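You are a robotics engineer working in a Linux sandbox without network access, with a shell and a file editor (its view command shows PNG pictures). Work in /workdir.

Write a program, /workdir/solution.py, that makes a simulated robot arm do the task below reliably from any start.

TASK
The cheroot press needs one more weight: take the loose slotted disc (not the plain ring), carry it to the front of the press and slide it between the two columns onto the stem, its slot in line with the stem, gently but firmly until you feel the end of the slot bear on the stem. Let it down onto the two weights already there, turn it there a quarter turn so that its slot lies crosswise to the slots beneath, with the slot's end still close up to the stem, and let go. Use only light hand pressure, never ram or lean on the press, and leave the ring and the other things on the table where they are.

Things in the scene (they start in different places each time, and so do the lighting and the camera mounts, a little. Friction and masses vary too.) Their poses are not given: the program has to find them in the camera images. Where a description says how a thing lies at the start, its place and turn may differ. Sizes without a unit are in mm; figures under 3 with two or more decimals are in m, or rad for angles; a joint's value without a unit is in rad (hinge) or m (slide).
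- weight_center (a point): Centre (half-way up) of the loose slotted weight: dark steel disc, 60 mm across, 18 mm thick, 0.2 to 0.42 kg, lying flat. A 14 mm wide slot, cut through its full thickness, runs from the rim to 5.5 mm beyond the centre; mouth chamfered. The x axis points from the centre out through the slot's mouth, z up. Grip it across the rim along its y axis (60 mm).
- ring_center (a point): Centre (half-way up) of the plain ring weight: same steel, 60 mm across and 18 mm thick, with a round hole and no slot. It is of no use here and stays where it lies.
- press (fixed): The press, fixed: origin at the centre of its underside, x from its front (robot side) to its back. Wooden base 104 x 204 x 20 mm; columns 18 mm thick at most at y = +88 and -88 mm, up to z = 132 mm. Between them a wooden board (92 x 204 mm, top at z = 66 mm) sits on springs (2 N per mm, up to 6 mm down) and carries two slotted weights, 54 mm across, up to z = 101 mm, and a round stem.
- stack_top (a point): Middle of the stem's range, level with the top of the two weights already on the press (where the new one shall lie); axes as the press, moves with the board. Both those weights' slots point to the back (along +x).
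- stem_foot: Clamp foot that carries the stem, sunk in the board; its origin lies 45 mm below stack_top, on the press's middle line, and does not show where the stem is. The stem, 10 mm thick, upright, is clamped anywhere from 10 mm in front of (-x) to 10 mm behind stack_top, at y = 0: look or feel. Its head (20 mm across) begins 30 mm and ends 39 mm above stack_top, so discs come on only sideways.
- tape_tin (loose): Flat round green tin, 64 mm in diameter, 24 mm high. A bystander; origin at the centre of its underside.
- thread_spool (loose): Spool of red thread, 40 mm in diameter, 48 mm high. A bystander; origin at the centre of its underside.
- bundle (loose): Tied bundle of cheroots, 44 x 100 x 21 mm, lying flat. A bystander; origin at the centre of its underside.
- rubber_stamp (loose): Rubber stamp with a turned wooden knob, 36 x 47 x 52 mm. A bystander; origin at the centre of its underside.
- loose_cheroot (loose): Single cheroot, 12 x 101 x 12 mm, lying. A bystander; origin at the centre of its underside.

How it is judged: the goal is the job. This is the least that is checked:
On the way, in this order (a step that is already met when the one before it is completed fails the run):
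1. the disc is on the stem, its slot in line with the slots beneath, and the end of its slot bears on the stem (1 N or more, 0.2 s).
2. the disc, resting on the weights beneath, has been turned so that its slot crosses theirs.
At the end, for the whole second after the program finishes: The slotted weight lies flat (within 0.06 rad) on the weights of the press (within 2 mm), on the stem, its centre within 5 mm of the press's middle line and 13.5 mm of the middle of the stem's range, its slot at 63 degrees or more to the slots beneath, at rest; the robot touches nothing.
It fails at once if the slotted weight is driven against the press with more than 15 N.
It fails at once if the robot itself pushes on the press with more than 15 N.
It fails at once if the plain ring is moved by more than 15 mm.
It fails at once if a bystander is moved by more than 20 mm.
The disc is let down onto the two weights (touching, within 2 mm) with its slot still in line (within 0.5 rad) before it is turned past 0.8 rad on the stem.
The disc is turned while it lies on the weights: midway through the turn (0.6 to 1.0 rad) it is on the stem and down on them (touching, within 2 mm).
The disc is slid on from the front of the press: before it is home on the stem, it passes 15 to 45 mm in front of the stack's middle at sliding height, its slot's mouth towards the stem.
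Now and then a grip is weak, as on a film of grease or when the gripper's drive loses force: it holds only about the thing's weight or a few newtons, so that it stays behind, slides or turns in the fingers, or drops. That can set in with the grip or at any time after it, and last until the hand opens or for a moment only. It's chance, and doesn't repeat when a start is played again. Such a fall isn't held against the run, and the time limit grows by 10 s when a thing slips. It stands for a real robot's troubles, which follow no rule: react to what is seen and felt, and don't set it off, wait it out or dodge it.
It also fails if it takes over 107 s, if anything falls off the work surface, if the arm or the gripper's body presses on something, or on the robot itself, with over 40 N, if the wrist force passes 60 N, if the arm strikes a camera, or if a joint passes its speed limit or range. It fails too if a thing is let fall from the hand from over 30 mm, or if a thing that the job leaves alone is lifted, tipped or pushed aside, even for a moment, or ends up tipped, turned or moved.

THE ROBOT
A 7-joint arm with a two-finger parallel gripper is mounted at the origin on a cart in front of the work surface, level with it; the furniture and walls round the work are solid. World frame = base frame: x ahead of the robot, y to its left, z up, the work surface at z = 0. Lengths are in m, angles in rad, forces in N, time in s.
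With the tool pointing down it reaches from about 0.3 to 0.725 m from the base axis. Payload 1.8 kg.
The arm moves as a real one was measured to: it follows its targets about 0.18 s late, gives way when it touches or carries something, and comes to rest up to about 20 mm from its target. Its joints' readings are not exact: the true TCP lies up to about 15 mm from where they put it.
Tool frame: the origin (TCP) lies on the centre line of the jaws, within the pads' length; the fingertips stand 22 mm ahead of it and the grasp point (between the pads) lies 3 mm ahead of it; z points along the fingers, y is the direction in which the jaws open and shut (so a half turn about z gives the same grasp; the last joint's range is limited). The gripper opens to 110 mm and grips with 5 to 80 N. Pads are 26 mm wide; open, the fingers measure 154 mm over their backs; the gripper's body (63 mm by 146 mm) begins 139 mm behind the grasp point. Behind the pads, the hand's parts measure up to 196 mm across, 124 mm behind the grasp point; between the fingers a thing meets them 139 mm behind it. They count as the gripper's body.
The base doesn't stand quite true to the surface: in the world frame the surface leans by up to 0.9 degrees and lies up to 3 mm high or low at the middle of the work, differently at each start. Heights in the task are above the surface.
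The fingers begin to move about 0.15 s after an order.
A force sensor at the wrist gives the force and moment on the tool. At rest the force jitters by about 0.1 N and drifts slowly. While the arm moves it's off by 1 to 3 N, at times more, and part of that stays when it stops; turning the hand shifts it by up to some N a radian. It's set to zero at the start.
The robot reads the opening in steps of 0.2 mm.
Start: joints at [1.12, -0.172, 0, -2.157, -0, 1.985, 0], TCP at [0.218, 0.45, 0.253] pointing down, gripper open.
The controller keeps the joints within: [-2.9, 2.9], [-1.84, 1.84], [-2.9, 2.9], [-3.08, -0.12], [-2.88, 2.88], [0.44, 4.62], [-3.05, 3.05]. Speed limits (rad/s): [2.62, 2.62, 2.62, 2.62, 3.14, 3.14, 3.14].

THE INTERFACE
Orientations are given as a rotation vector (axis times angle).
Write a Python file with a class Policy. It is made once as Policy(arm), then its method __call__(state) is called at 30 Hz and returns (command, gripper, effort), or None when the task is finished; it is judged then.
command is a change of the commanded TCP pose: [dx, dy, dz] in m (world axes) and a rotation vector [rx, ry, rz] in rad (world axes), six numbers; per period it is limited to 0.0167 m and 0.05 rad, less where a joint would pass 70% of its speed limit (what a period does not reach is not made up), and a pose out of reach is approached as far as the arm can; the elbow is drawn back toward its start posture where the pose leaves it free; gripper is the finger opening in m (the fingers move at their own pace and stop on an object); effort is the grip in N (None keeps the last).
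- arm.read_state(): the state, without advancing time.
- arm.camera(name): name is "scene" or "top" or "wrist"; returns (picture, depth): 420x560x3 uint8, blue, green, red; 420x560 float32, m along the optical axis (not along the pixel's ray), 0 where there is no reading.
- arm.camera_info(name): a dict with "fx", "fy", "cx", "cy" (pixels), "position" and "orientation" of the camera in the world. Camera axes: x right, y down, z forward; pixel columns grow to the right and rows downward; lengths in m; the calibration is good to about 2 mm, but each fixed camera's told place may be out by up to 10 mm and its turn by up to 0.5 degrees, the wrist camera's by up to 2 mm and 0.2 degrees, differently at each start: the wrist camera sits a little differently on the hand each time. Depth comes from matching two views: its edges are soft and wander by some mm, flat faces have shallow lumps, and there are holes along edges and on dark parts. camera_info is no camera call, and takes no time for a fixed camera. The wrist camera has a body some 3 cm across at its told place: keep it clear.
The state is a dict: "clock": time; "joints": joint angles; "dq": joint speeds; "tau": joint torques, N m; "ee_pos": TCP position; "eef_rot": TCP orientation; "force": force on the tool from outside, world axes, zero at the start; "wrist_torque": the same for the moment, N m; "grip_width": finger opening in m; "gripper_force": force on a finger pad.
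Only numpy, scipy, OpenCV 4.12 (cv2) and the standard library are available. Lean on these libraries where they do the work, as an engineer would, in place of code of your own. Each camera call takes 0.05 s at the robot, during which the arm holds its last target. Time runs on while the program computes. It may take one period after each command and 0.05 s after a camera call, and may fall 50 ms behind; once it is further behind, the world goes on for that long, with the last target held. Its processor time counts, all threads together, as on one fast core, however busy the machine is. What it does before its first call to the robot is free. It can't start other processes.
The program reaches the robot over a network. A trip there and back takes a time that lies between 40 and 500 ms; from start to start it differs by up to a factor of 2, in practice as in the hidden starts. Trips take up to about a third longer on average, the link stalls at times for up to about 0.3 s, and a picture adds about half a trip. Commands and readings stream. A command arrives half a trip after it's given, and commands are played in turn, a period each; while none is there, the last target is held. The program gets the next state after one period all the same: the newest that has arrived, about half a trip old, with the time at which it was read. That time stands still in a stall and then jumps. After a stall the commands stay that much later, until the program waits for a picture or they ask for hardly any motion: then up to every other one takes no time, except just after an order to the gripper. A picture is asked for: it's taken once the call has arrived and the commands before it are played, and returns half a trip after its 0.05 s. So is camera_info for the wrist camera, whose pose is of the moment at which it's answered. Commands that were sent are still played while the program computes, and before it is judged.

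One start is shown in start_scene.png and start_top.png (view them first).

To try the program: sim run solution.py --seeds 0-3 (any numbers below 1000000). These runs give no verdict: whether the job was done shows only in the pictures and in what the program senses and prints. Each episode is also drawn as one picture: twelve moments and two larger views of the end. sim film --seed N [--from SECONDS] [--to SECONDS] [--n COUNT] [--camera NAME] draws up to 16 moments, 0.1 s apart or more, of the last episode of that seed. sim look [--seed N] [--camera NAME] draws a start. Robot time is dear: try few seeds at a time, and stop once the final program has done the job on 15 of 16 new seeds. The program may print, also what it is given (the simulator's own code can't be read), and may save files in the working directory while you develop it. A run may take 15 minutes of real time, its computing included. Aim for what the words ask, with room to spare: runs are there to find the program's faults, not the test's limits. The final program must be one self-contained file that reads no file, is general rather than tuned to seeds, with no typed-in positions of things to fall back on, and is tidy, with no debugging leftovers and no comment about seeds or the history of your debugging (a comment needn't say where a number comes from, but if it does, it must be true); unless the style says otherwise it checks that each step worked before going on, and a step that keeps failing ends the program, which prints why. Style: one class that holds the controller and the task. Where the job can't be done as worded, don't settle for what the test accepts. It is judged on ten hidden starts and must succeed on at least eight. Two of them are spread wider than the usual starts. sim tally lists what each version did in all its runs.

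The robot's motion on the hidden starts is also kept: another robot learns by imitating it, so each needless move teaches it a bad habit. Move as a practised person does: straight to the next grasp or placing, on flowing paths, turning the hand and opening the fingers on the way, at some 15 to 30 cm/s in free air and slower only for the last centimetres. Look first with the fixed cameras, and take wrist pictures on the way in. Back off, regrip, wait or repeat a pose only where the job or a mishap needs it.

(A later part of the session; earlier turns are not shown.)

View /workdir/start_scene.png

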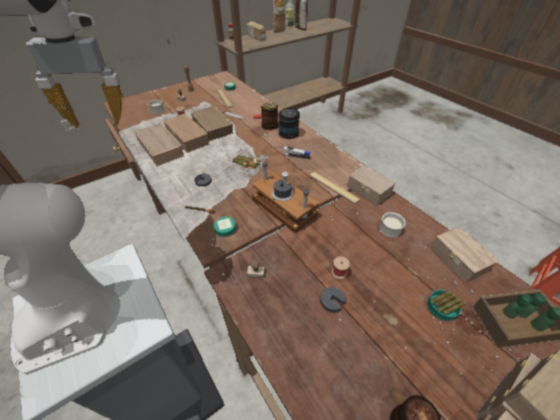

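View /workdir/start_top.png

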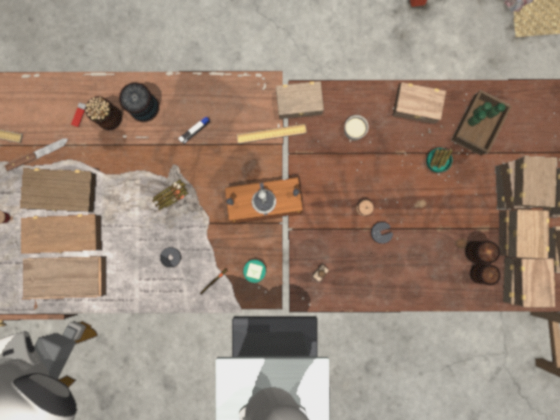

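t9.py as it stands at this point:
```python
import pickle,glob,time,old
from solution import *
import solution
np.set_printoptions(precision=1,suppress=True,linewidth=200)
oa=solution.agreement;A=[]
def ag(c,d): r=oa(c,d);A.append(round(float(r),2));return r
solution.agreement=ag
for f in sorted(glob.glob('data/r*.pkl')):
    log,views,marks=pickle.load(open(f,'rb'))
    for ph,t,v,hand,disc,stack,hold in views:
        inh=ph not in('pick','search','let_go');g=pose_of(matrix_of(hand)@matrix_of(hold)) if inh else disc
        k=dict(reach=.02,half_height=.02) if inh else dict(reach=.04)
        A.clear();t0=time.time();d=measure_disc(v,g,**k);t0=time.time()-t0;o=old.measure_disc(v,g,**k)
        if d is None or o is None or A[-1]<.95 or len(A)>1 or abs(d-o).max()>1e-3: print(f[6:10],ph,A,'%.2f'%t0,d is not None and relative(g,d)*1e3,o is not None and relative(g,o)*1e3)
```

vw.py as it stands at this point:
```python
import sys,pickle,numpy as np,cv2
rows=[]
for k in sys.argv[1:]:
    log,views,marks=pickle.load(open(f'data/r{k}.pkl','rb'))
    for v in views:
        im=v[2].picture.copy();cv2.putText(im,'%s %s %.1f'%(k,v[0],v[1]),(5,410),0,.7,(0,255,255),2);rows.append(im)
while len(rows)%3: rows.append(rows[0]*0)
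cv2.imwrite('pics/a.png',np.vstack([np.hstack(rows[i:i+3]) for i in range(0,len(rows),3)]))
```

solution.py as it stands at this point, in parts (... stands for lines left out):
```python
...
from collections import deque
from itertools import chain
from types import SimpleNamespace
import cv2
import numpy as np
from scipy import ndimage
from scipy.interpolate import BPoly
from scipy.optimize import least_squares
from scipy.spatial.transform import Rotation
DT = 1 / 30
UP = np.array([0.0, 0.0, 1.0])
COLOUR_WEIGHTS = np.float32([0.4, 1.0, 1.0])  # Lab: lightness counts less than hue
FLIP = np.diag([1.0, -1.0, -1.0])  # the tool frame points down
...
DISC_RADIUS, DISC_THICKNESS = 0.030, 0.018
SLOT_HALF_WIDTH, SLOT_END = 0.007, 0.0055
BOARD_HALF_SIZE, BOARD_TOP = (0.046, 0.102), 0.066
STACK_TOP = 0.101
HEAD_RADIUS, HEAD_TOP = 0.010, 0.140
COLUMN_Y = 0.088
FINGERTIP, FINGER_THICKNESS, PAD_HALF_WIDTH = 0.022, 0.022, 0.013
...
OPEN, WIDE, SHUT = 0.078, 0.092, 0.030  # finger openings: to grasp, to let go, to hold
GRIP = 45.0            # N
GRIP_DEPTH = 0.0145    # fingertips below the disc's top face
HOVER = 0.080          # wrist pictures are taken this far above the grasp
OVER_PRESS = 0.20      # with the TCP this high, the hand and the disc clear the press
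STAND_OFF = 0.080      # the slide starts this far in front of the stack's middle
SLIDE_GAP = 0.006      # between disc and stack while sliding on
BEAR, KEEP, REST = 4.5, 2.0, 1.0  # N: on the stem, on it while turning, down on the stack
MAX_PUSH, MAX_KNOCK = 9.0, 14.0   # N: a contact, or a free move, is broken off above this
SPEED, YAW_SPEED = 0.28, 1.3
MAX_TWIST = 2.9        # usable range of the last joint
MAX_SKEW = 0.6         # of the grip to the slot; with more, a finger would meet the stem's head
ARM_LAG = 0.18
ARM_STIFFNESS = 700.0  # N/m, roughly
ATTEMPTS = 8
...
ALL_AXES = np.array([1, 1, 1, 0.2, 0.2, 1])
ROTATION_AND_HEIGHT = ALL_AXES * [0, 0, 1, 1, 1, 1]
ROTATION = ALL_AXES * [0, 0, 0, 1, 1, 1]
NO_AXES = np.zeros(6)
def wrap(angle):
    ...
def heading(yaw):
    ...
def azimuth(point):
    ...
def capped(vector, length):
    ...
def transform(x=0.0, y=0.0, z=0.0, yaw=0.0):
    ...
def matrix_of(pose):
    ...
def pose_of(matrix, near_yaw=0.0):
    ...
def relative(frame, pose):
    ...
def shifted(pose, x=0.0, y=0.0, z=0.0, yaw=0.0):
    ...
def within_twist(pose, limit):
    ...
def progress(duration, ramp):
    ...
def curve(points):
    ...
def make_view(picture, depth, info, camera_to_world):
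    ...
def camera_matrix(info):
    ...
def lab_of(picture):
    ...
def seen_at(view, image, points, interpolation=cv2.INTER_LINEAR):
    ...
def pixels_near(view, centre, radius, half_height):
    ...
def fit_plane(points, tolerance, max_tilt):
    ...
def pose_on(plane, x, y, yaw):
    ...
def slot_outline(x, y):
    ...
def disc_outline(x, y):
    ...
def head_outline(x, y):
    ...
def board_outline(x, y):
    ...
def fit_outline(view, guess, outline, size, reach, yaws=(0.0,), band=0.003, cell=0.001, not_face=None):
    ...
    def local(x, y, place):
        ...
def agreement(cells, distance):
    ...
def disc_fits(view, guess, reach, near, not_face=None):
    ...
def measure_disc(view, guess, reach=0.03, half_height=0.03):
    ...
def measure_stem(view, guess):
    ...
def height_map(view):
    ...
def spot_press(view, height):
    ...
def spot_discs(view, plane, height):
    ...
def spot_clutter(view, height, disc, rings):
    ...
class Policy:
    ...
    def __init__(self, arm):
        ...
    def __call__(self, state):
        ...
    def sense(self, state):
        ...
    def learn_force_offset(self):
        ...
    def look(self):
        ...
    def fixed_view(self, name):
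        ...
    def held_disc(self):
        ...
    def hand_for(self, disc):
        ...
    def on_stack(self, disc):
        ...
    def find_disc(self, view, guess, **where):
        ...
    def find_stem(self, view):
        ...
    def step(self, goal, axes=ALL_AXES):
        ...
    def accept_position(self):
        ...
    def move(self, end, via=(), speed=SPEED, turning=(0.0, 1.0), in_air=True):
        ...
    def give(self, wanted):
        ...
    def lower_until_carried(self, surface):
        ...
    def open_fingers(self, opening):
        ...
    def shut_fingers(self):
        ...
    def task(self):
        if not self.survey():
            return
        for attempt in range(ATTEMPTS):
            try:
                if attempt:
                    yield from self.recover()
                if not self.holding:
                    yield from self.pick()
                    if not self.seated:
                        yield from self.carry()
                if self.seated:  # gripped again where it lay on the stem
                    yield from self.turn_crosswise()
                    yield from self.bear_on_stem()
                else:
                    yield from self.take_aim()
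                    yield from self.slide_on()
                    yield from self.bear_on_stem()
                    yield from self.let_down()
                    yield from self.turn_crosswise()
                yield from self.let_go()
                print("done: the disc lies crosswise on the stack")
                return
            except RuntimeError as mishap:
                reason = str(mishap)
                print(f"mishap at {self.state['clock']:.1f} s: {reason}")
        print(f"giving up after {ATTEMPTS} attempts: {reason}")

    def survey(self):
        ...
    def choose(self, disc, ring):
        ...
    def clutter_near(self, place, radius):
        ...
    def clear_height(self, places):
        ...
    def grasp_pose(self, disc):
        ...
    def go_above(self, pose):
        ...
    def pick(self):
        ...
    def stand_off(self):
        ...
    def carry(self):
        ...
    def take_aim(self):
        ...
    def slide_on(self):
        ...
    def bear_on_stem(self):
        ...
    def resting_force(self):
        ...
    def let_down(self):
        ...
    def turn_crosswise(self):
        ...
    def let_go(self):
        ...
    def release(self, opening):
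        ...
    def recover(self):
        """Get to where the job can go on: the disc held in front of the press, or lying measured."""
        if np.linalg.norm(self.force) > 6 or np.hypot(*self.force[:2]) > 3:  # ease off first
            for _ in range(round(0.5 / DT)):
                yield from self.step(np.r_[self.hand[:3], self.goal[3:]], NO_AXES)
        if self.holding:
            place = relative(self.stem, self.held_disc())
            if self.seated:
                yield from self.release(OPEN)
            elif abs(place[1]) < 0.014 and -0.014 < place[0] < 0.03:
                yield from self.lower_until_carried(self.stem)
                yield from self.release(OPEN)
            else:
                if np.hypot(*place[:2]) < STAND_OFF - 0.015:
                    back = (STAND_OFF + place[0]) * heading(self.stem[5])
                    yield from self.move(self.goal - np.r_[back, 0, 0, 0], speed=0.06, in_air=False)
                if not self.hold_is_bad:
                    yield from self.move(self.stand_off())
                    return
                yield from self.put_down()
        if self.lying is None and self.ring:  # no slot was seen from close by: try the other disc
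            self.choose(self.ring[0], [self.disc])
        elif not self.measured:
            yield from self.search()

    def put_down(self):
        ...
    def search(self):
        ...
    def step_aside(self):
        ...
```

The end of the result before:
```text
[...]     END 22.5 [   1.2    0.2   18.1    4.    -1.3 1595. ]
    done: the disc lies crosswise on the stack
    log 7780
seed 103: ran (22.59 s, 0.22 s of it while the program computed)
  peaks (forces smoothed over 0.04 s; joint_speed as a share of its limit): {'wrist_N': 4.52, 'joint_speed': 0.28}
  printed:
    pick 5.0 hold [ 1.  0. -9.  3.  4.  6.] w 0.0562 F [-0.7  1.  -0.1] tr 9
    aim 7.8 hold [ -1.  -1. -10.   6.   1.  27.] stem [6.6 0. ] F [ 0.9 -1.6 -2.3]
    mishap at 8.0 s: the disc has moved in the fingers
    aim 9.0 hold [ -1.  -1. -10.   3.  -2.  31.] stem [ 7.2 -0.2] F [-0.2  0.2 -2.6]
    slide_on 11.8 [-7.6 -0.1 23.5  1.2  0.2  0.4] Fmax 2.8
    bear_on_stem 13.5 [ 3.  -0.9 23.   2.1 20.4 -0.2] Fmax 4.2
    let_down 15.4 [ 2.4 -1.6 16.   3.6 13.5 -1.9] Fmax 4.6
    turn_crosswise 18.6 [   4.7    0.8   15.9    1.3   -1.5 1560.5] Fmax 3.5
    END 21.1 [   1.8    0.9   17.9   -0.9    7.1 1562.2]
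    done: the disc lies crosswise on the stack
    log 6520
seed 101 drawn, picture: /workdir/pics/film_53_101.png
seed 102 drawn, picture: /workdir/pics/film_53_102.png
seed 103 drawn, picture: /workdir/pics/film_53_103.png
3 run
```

```bash
cd /workdir; python3 - <<'E'
import pickle
log,_,_=pickle.load(open('data/r6520.pkl','rb'))
print([(round(l['st']['clock'],2),round(l['st']['grip_width']*1e3,1),round(l['st']['gripper_force'])) for l in log if 7.0<l['st']['clock']<8.3])
s=open('solution.py').read()
a="            elif abs(place[1]) < 0.014 and -0.014 < place[0] < 0.03:\n"
assert a in s
s=s.replace(a,"            elif supported and place[0] > -0.014:\n")
a="            if self.seated:\n                yield from self.release(OPEN)"
assert a in s
s=s.replace(a,"            along, across = relative(self.stack, self.held_disc())[:2]\n            supported = -0.018 < along < 0.04 and abs(across) < 0.014\n"+a)
open('solution.py','w').write(s)
E
cat > x1.py <<'E'
_P=Policy
class Policy(_P):
    n=0
    def find_stem(s,v):
        super().find_stem(v); s.n+=1
        if s.n==1: s.stem=shifted(s.stem,y=.014)
E
python3 dev.py x1.py; sim run dev_run.py --seeds 3
(echo "MODE=('carry',lambda s,t,r:t>1.2,.064,.3)"; cat inj_t.py; cat <<'E'
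_Q=Policy
class Policy(_Q):
    def find_disc(s,v,g,**k):
        return False if s.phase=='search' else super().find_disc(v,g,**k)
E
) > x2.py; python3 dev.py x2.py; sim run dev_run.py --seeds 16-17
```

```text
[(7.02, 56.2, 45), (7.06, 56.2, 45), (7.08, 56.2, 45), (7.12, 56.2, 45), (7.15, 56.2, 45), (7.18, 56.2, 45), (7.22, 56.2, 45), (7.25, 56.2, 45), (7.28, 56.2, 45), (7.33, 56.2, 45), (7.33, 56.2, 45), (7.84, 56.2, 45), (7.88, 56.2, 45), (7.91, 56.2, 45), (7.95, 56.2, 45), (7.98, 54.3, 47), (8.0, 53.6, 45), (8.04, 53.5, 45), (8.07, 53.5, 45), (8.11, 53.5, 45), (8.13, 53.5, 45), (8.18, 53.5, 45), (8.22, 53.5, 45), (8.24, 53.5, 45), (8.27, 53.5, 45), (8.28, 53.5, 45)]
seed 3: ran (32.32 s, 0.33 s of it while the program computed)
  peaks (forces smoothed over 0.04 s; joint_speed as a share of its limit): {'wrist_N': 9.24, 'joint_speed': 0.46}
  printed:
    pick 8.2 hold [ 0.  0. -7. -6.  1. -1.] w 0.0564 F [-0.2  0.1 -1. ] tr 12
    aim 11.4 hold [  1.   0.  -8.  -6.   7. -15.] stem [-8.4 14. ] F [ 1.2  0.8 -3.8]
    mishap at 14.4 s: the disc caught on the way onto the stem
    aim 17.7 hold [  0.   0.  -8.  -5.   6. -21.] stem [-8.2  0.1] F [ 0.4  0.7 -3.4]
    slide_on 20.9 [-11.2   0.2  23.8   1.2  -5.    0.2] Fmax 3.6
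    bear_on_stem 23.0 [ 2.6  0.5 22.2  1.2 21.5  0. ] Fmax 4.3
    let_down 25.4 [ 1.7  1.1 14.2  0.   9.8  3.3] Fmax 4.6
    turn_crosswise 28.3 [   1.9    1.1   13.9   -3.   -13.3 1560.6] Fmax 4.2
    END 30.8 [   1.4    0.9   18.     0.2    1.5 1540.4]
    done: the disc lies crosswise on the stack
    log 8880
seed 3 drawn, picture: /workdir/pics/film_54_3.png
1 run
seed 16: ran (29.97 s, 0.58 s of it while the program computed)
  peaks (forces smoothed over 0.04 s; joint_speed as a share of its limit): {'wrist_N': 5.43, 'joint_speed': 0.52}
  printed:
    pick 5.8 hold [  0.   0. -10.   8.   3. -10.] w 0.0559 F [ 0.5 -0.3 -0.4] tr 9
    INJECT 7.0
    mishap at 7.8 s: the grip has gone weak
    mishap at 7.9 s: the disc slipped out of the fingers
    found 9.8 [ 0.5616  0.2525  0.0291 -0.0058 -0.032   2.3038] False
    pick 14.4 hold [  0.   0. -10. -17.  11.  -7.] w 0.0561 F [-0.1 -0.3 -0.3] tr 9
    aim 17.6 hold [  3.   0.  -9. -69. -37. -33.] stem [ 2.1 -0.1] F [-0.4 -0.9 -3.4]
    slide_on 20.3 [-6.  -2.2 23.6  4.5 -5.  -2.8] Fmax 4.4
    bear_on_stem 21.6 [ 2.3 -2.8 23.1 13.2 17.2  7.5] Fmax 4.9
    let_down 23.4 [ 1.8 -2.9 15.4 13.2 12.  12.1] Fmax 5.3
    turn_crosswise 26.2 [   4.6   -3.7   15.    -2.7    2.  1534.9] Fmax 3.8
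    END 28.4 [   2.     1.1   18.    -4.4    2.2 1555.8]
    done: the disc lies crosswise on the stack
    log 8300
seed 17: ran (35.08 s, 0.78 s of it while the program computed)
  peaks (forces smoothed over 0.04 s; joint_speed as a share of its limit): {'wrist_N': 5.14, 'joint_speed': 0.48}
  printed:
    pick 7.1 hold [  4.  -0.  -8.   5. -12.  38.] w 0.0559 F [-1.  -0.3 -0.2] tr 11
    INJECT 8.3
    mishap at 10.0 s: the disc has shifted in the fingers
    mishap at 10.3 s: the disc slipped out of the fingers
    found 12.2 [ 0.6208  0.0637  0.0347  0.0128 -0.0333  0.1745] False
    pick 17.5 hold [-2.  0. -8.  3. -3. -1.] w 0.0561 F [0.2 0.8 0.5] tr 11
    aim 20.2 hold [ -8.   0.  -7.   6. -19.   3.] stem [-6.  -0.1] F [ 0.  -1.5 -3. ]
    slide_on 23.6 [ -9.7  -1.2  23.6 -10.3 -12.6   1.8] Fmax 3.3
    bear_on_stem 25.4 [ 3.  -2.  22.8 -7.8 20.4 -1.4] Fmax 4.2
    let_down 27.6 [ 2.2 -1.8 14.5 -2.3  6.9 -0.1] Fmax 4.9
    turn_crosswise 31.1 [   1.1    3.    14.5   10.7   -0.9 1581.4] Fmax 4.1
    END 33.5 [   2.     0.8   17.8   -2.2    2.1 1602.7]
    done: the disc lies crosswise on the stack
    log 8260
seed 16 drawn, picture: /workdir/pics/film_56_16.png
seed 17 drawn, picture: /workdir/pics/film_56_17.png
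2 run
```

```bash
cd /workdir; python3 -c "import solution"; grep -n "supported" solution.py; sed -n 1,60p solution.py; sim run solution.py --seeds 2000-2007
```

```text
870:            supported = -0.018 < along < 0.04 and abs(across) < 0.014
873:            elif supported and place[0] > -0.014:
"""Put the loose slotted weight on the stem of the cheroot press and turn it crosswise.

The top camera gives the rough layout and the wrist camera the fine poses; every
contact with the press is made under force control.

A pose is six numbers: x, y, z, tilt about world x, tilt about world y, yaw (not
wrapped, so that it tells where the last joint stands). The disc's pose is that of
the middle of its top face, with yaw along the slot. The stem's pose is that of the
point where it leaves the stack, with yaw towards the back of the press.
"""
from collections import deque
from itertools import chain
from types import SimpleNamespace

import cv2
import numpy as np
from scipy import ndimage
from scipy.interpolate import BPoly
from scipy.optimize import least_squares
from scipy.spatial.transform import Rotation

DT = 1 / 30
UP = np.array([0.0, 0.0, 1.0])
COLOUR_WEIGHTS = np.float32([0.4, 1.0, 1.0])  # Lab: lightness counts less than hue
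FLIP = np.diag([1.0, -1.0, -1.0])  # the tool frame points down

# Sizes of the things and of the hand, m.
DISC_RADIUS, DISC_THICKNESS = 0.030, 0.018
SLOT_HALF_WIDTH, SLOT_END = 0.007, 0.0055
BOARD_HALF_SIZE, BOARD_TOP = (0.046, 0.102), 0.066
STACK_TOP = 0.101
HEAD_RADIUS, HEAD_TOP = 0.010, 0.140
COLUMN_Y = 0.088
FINGERTIP, FINGER_THICKNESS, PAD_HALF_WIDTH = 0.022, 0.022, 0.013

# How the job is done.
OPEN, WIDE, SHUT = 0.078, 0.092, 0.030  # finger openings: to grasp, to let go, to hold
GRIP = 45.0            # N
GRIP_DEPTH = 0.0145    # fingertips below the disc's top face
HOVER = 0.080          # wrist pictures are taken this far above the grasp
OVER_PRESS = 0.20      # with the TCP this high, the hand and the disc clear the press
STAND_OFF = 0.080      # the slide starts this far in front of the stack's middle
SLIDE_GAP = 0.006      # between disc and stack while sliding on
BEAR, KEEP, REST = 4.5, 2.0, 1.0  # N: on the stem, on it while turning, down on the stack
MAX_PUSH, MAX_KNOCK = 9.0, 14.0   # N: a contact, or a free move, is broken off above this
SPEED, YAW_SPEED = 0.28, 1.3
MAX_TWIST = 2.9        # usable range of the last joint
MAX_SKEW = 0.6         # of the grip to the slot; with more, a finger would meet the stem's head
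ARM_LAG = 0.18
ARM_STIFFNESS = 700.0  # N/m, roughly
ATTEMPTS = 8

# How fast the arm's offset from its target is made up, per axis. Tilt is put right
# slowly, since the soft wrist turns that into a sideways push.
ALL_AXES = np.array([1, 1, 1, 0.2, 0.2, 1])
ROTATION_AND_HEIGHT = ALL_AXES * [0, 0, 1, 1, 1, 1]
ROTATION = ALL_AXES * [0, 0, 0, 1, 1, 1]
NO_AXES = np.zeros(6)


seed 2000: ran (25.13 s, 0.31 s of it while the program computed)
  peaks (forces smoothed over 0.04 s; joint_speed as a share of its limit): {'wrist_N': 5.17, 'joint_speed': 0.36}
  printed:
    done: the disc lies crosswise on the stack
seed 2001: ran (21.95 s, 0.28 s of it while the program computed)
  peaks (forces smoothed over 0.04 s; joint_speed as a share of its limit): {'wrist_N': 4.63, 'joint_speed': 0.28}
  printed:
    done: the disc lies crosswise on the stack
seed 2002: ran (21.93 s, 0.31 s of it while the program computed)
  peaks (forces smoothed over 0.04 s; joint_speed as a share of its limit): {'wrist_N': 5.6, 'joint_speed': 0.54}
  printed:
    done: the disc lies crosswise on the stack
seed 2003: ran (26.85 s, 0.33 s of it while the program computed)
  peaks (forces smoothed over 0.04 s; joint_speed as a share of its limit): {'wrist_N': 4.48, 'joint_speed': 0.32}
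  printed:
    done: the disc lies crosswise on the stack
seed 2004: ran (27.97 s, 0.49 s of it while the program computed)
  peaks (forces smoothed over 0.04 s; joint_speed as a share of its limit): {'wrist_N': 5.26, 'joint_speed': 0.48}
  printed:
    done: the disc lies crosswise on the stack
seed 2005: ran (28.17 s, 0.51 s of it while the program computed)
  peaks (forces smoothed over 0.04 s; joint_speed as a share of its limit): {'wrist_N': 5.54, 'joint_speed': 0.57}
  printed:
    mishap at 6.8 s: the disc slipped out of the fingers
    done: the disc lies crosswise on the stack
seed 2006: ran (22.59 s, 0.33 s of it while the program computed)
  peaks (forces smoothed over 0.04 s; joint_speed as a share of its limit): {'wrist_N': 5.65, 'joint_speed': 0.3}
  printed:
    done: the disc lies crosswise on the stack
seed 2007: ran (22.9 s, 0.36 s of it while the program computed)
  peaks (forces smoothed over 0.04 s; joint_speed as a share of its limit): {'wrist_N': 4.57, 'joint_speed': 0.5}
  printed:
    done: the disc lies crosswise on the stack
seed 2000 drawn, picture: /workdir/pics/film_64_2000.png
seed 2001 drawn, picture: /workdir/pics/film_64_2001.png
seed 2002 drawn, picture: /workdir/pics/film_64_2002.png
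seed 2003 drawn, picture: /workdir/pics/film_64_2003.png
seed 2004 drawn, picture: /workdir/pics/film_64_2004.png
seed 2005 drawn, picture: /workdir/pics/film_64_2005.png
seed 2006 drawn, picture: /workdir/pics/film_64_2006.png
seed 2007 drawn, picture: /workdir/pics/film_64_2007.png
8 run
```

```bash
cd /workdir; sim run solution.py --seeds 2008-2015; sim tally; python3 - <<'E'
import cv2,glob,numpy as np
t=[]
for s in range(2000,2016):
    im=cv2.imread(sorted(glob.glob(f'pics/film_*_{s}.png'))[-1]);h=im.shape[0]
    c=cv2.resize(im[h-330:h-90,190:430],(420,420),interpolation=cv2.INTER_CUBIC);c=(255*(c/255)**.6).astype('u1')
    cv2.putText(c,str(s),(5,25),0,.8,(0,255,255),2);t.append(c)
cv2.imwrite('pics/a.png',np.vstack([np.hstack(t[i:i+4]) for i in range(0,16,4)]))
E
```

View /workdir/pics/a.png

```text
seed 2008: ran (22.34 s, 0.2 s of it while the program computed)
  peaks (forces smoothed over 0.04 s; joint_speed as a share of its limit): {'wrist_N': 5.47, 'joint_speed': 0.54}
  printed:
    done: the disc lies crosswise on the stack
seed 2009: ran (22.86 s, 0.34 s of it while the program computed)
  peaks (forces smoothed over 0.04 s; joint_speed as a share of its limit): {'wrist_N': 5.21, 'joint_speed': 0.5}
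  printed:
    done: the disc lies crosswise on the stack
seed 2010: ran (25.35 s, 0.29 s of it while the program computed)
  peaks (forces smoothed over 0.04 s; joint_speed as a share of its limit): {'wrist_N': 5.45, 'joint_speed': 0.35}
  printed:
    done: the disc lies crosswise on the stack
seed 2011: ran (27.33 s, 0.28 s of it while the program computed)
  peaks (forces smoothed over 0.04 s; joint_speed as a share of its limit): {'wrist_N': 4.81, 'joint_speed': 0.44}
  printed:
    mishap at 6.7 s: the grip has gone weak
    mishap at 7.4 s: the disc slipped out of the fingers
    done: the disc lies crosswise on the stack
seed 2012: ran (28.22 s, 0.33 s of it while the program computed)
  peaks (forces smoothed over 0.04 s; joint_speed as a share of its limit): {'wrist_N': 5.38, 'joint_speed': 0.28}
  printed:
    mishap at 7.5 s: the disc slipped out of the fingers
    done: the disc lies crosswise on the stack
seed 2013: ran (32.38 s, 0.42 s of it while the program computed)
  peaks (forces smoothed over 0.04 s; joint_speed as a share of its limit): {'wrist_N': 6.24, 'joint_speed': 0.29}
  printed:
    mishap at 8.4 s: the disc slipped out of the fingers
    done: the disc lies crosswise on the stack
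seed 2014: ran (31.05 s, 0.5 s of it while the program computed)
  peaks (forces smoothed over 0.04 s; joint_speed as a share of its limit): {'wrist_N': 5.03, 'joint_speed': 0.44}
  printed:
    mishap at 7.7 s: the grip has gone weak
    mishap at 8.3 s: the disc slipped out of the fingers
    done: the disc lies crosswise on the stack
seed 2015: ran (24.01 s, 0.3 s of it while the program computed)
  peaks (forces smoothed over 0.04 s; joint_speed as a share of its limit): {'wrist_N': 5.12, 'joint_speed': 0.56}
  printed:
    done: the disc lies crosswise on the stack
seed 2008 drawn, picture: /workdir/pics/film_72_2008.png
seed 2009 drawn, picture: /workdir/pics/film_72_2009.png
seed 2010 drawn, picture: /workdir/pics/film_72_2010.png
seed 2011 drawn, picture: /workdir/pics/film_72_2011.png
seed 2012 drawn, picture: /workdir/pics/film_72_2012.png
seed 2013 drawn, picture: /workdir/pics/film_72_2013.png
seed 2014 drawn, picture: /workdir/pics/film_72_2014.png
seed 2015 drawn, picture: /workdir/pics/film_72_2015.png
8 run
versions 1-7: 20 runs
version 8, inj_bear.py: 1 runs, on seeds 11; peak wrist force 6 N, highest fall 0 mm, largest shift of a thing to be left alone 0 mm
version 9, inj_a.py: 1 runs, on seeds 12; peak wrist force 6 N, highest fall 34 mm, largest shift of a thing to be left alone 38 mm
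version 10, inj_b.py: 1 runs, on seeds 13; peak wrist force 8 N, highest fall 1 mm, largest shift of a thing to be left alone 32 mm
version 11, inj_c.py: 1 runs, on seeds 14; peak wrist force 4 N, highest fall 80 mm, largest shift of a thing to be left alone 0 mm
version 12, inj_d.py: 1 runs, on seeds 15; peak wrist force 5 N, highest fall 0 mm, largest shift of a thing to be left alone 0 mm
version 13, probe.py: 18 runs, on seeds 100-117; peak wrist force 0 N, highest fall 0 mm, largest shift of a thing to be left alone 0 mm
version 14, dev_run.py: 6 runs, on seeds 101,112-116; peak wrist force 6 N, highest fall 0 mm, largest shift of a thing to be left alone 0 mm
version 15, inj_d.py: 1 runs, on seeds 100; peak wrist force 6 N, highest fall 0 mm, largest shift of a thing to be left alone 0 mm
version 16, dev_run.py: 3 runs, on seeds 101-103; peak wrist force 6 N, highest fall 0 mm, largest shift of a thing to be left alone 0 mm
version 17, dev_run.py: 1 runs, on seeds 3; peak wrist force 9 N, highest fall 0 mm, largest shift of a thing to be left alone 0 mm
version 18, dev_run.py: 2 runs, on seeds 16-17; peak wrist force 5 N, highest fall 79 mm, largest shift of a thing to be left alone 0 mm
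version 19, solution.py as it stands: 16 runs, on seeds 2000-2015; peak wrist force 6 N, highest fall 0 mm, largest shift of a thing to be left alone 0 mm
```

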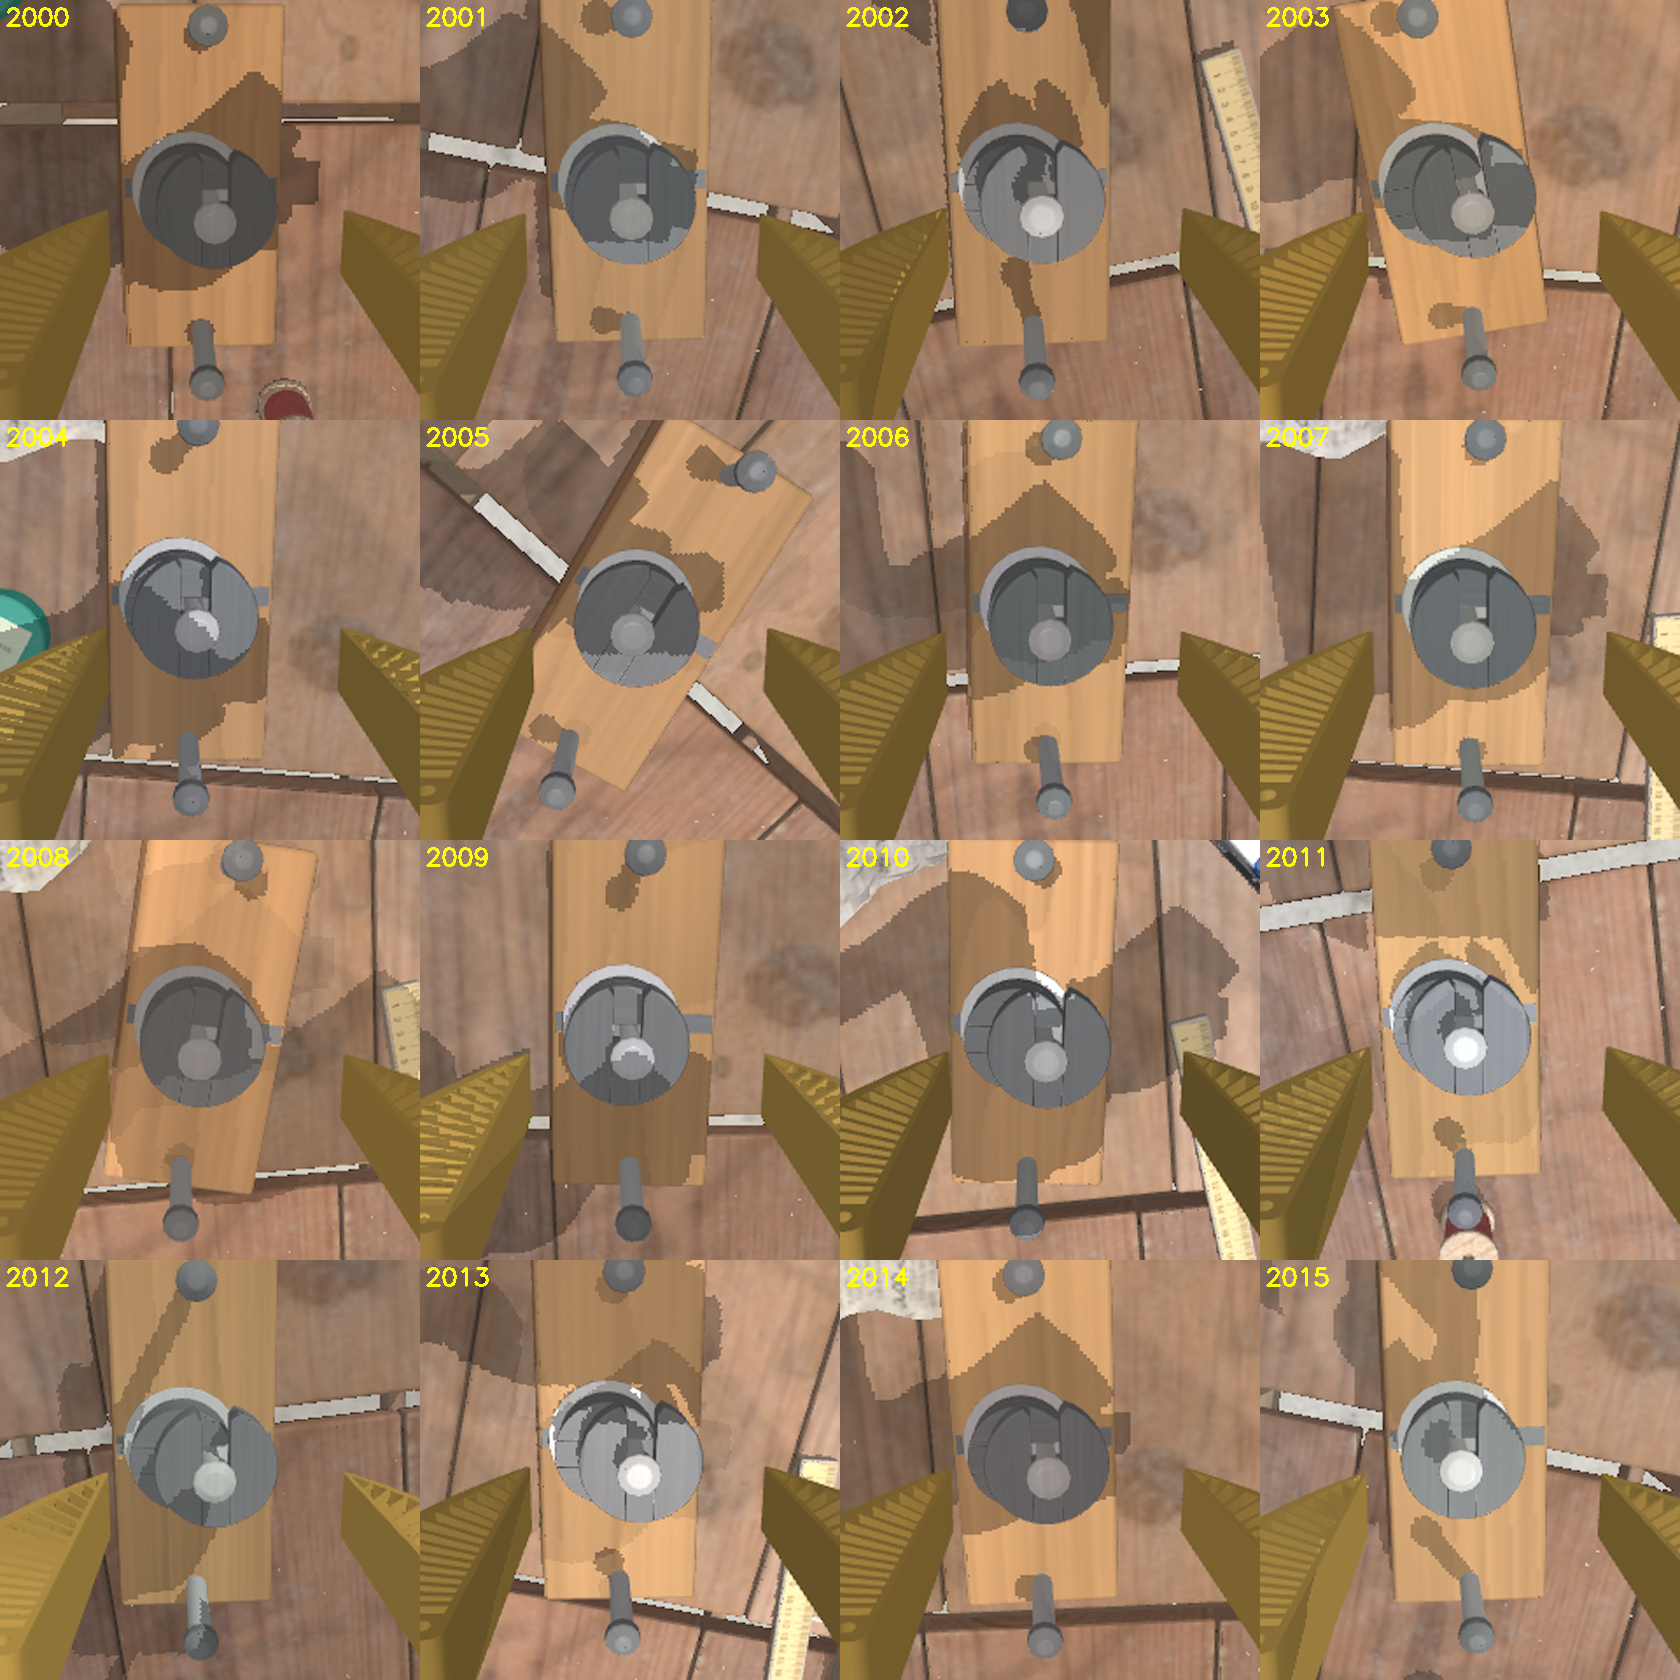

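```bash
cd /workdir; sim film --seed 2005 --from 4.6 --to 13.6 --n 16 --camera wrist; sim film --seed 2012 --from 6.3 --to 7.8 --n 12 --camera wrist; ls -t pics | head -3
```

```text
picture: /workdir/pics/part_0_2005.png
picture: /workdir/pics/part_1_2012.png
part_1_2012.png
part_0_2005.png
a.png
```

View /workdir/pics/part_0_2005.png

View /workdir/pics/part_1_2012.png

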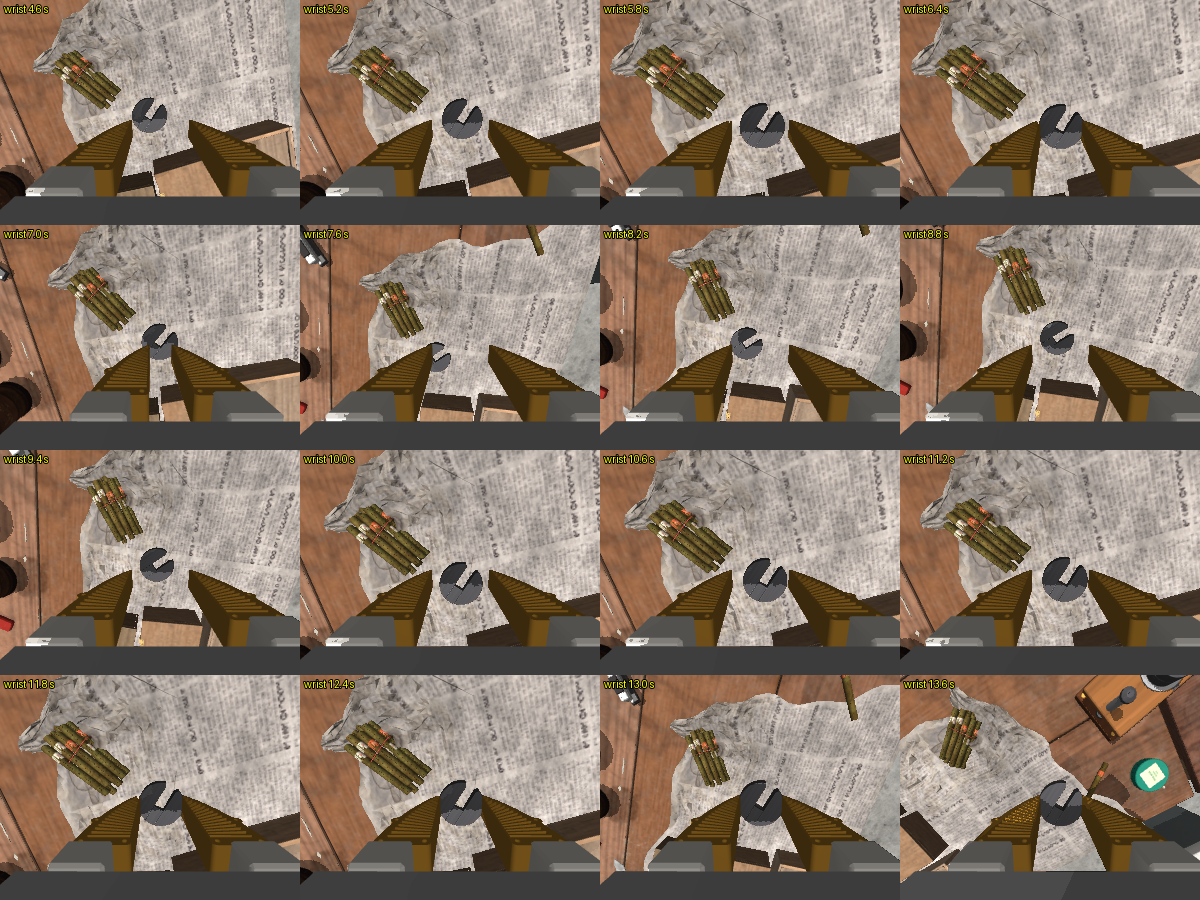

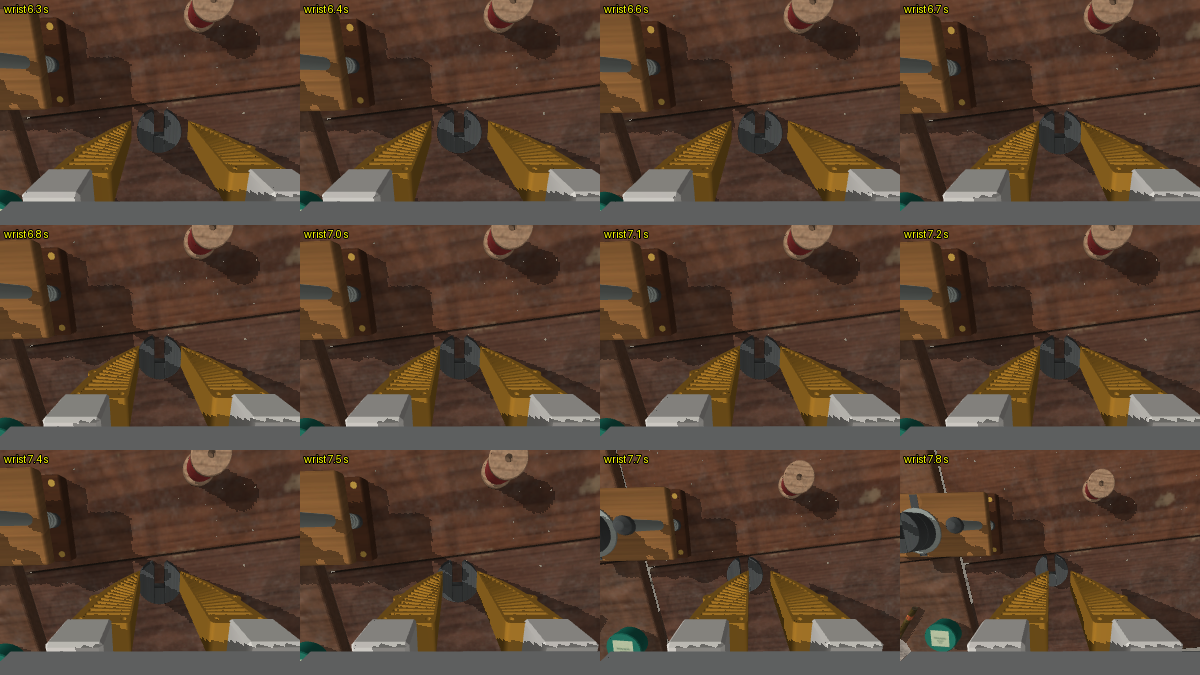

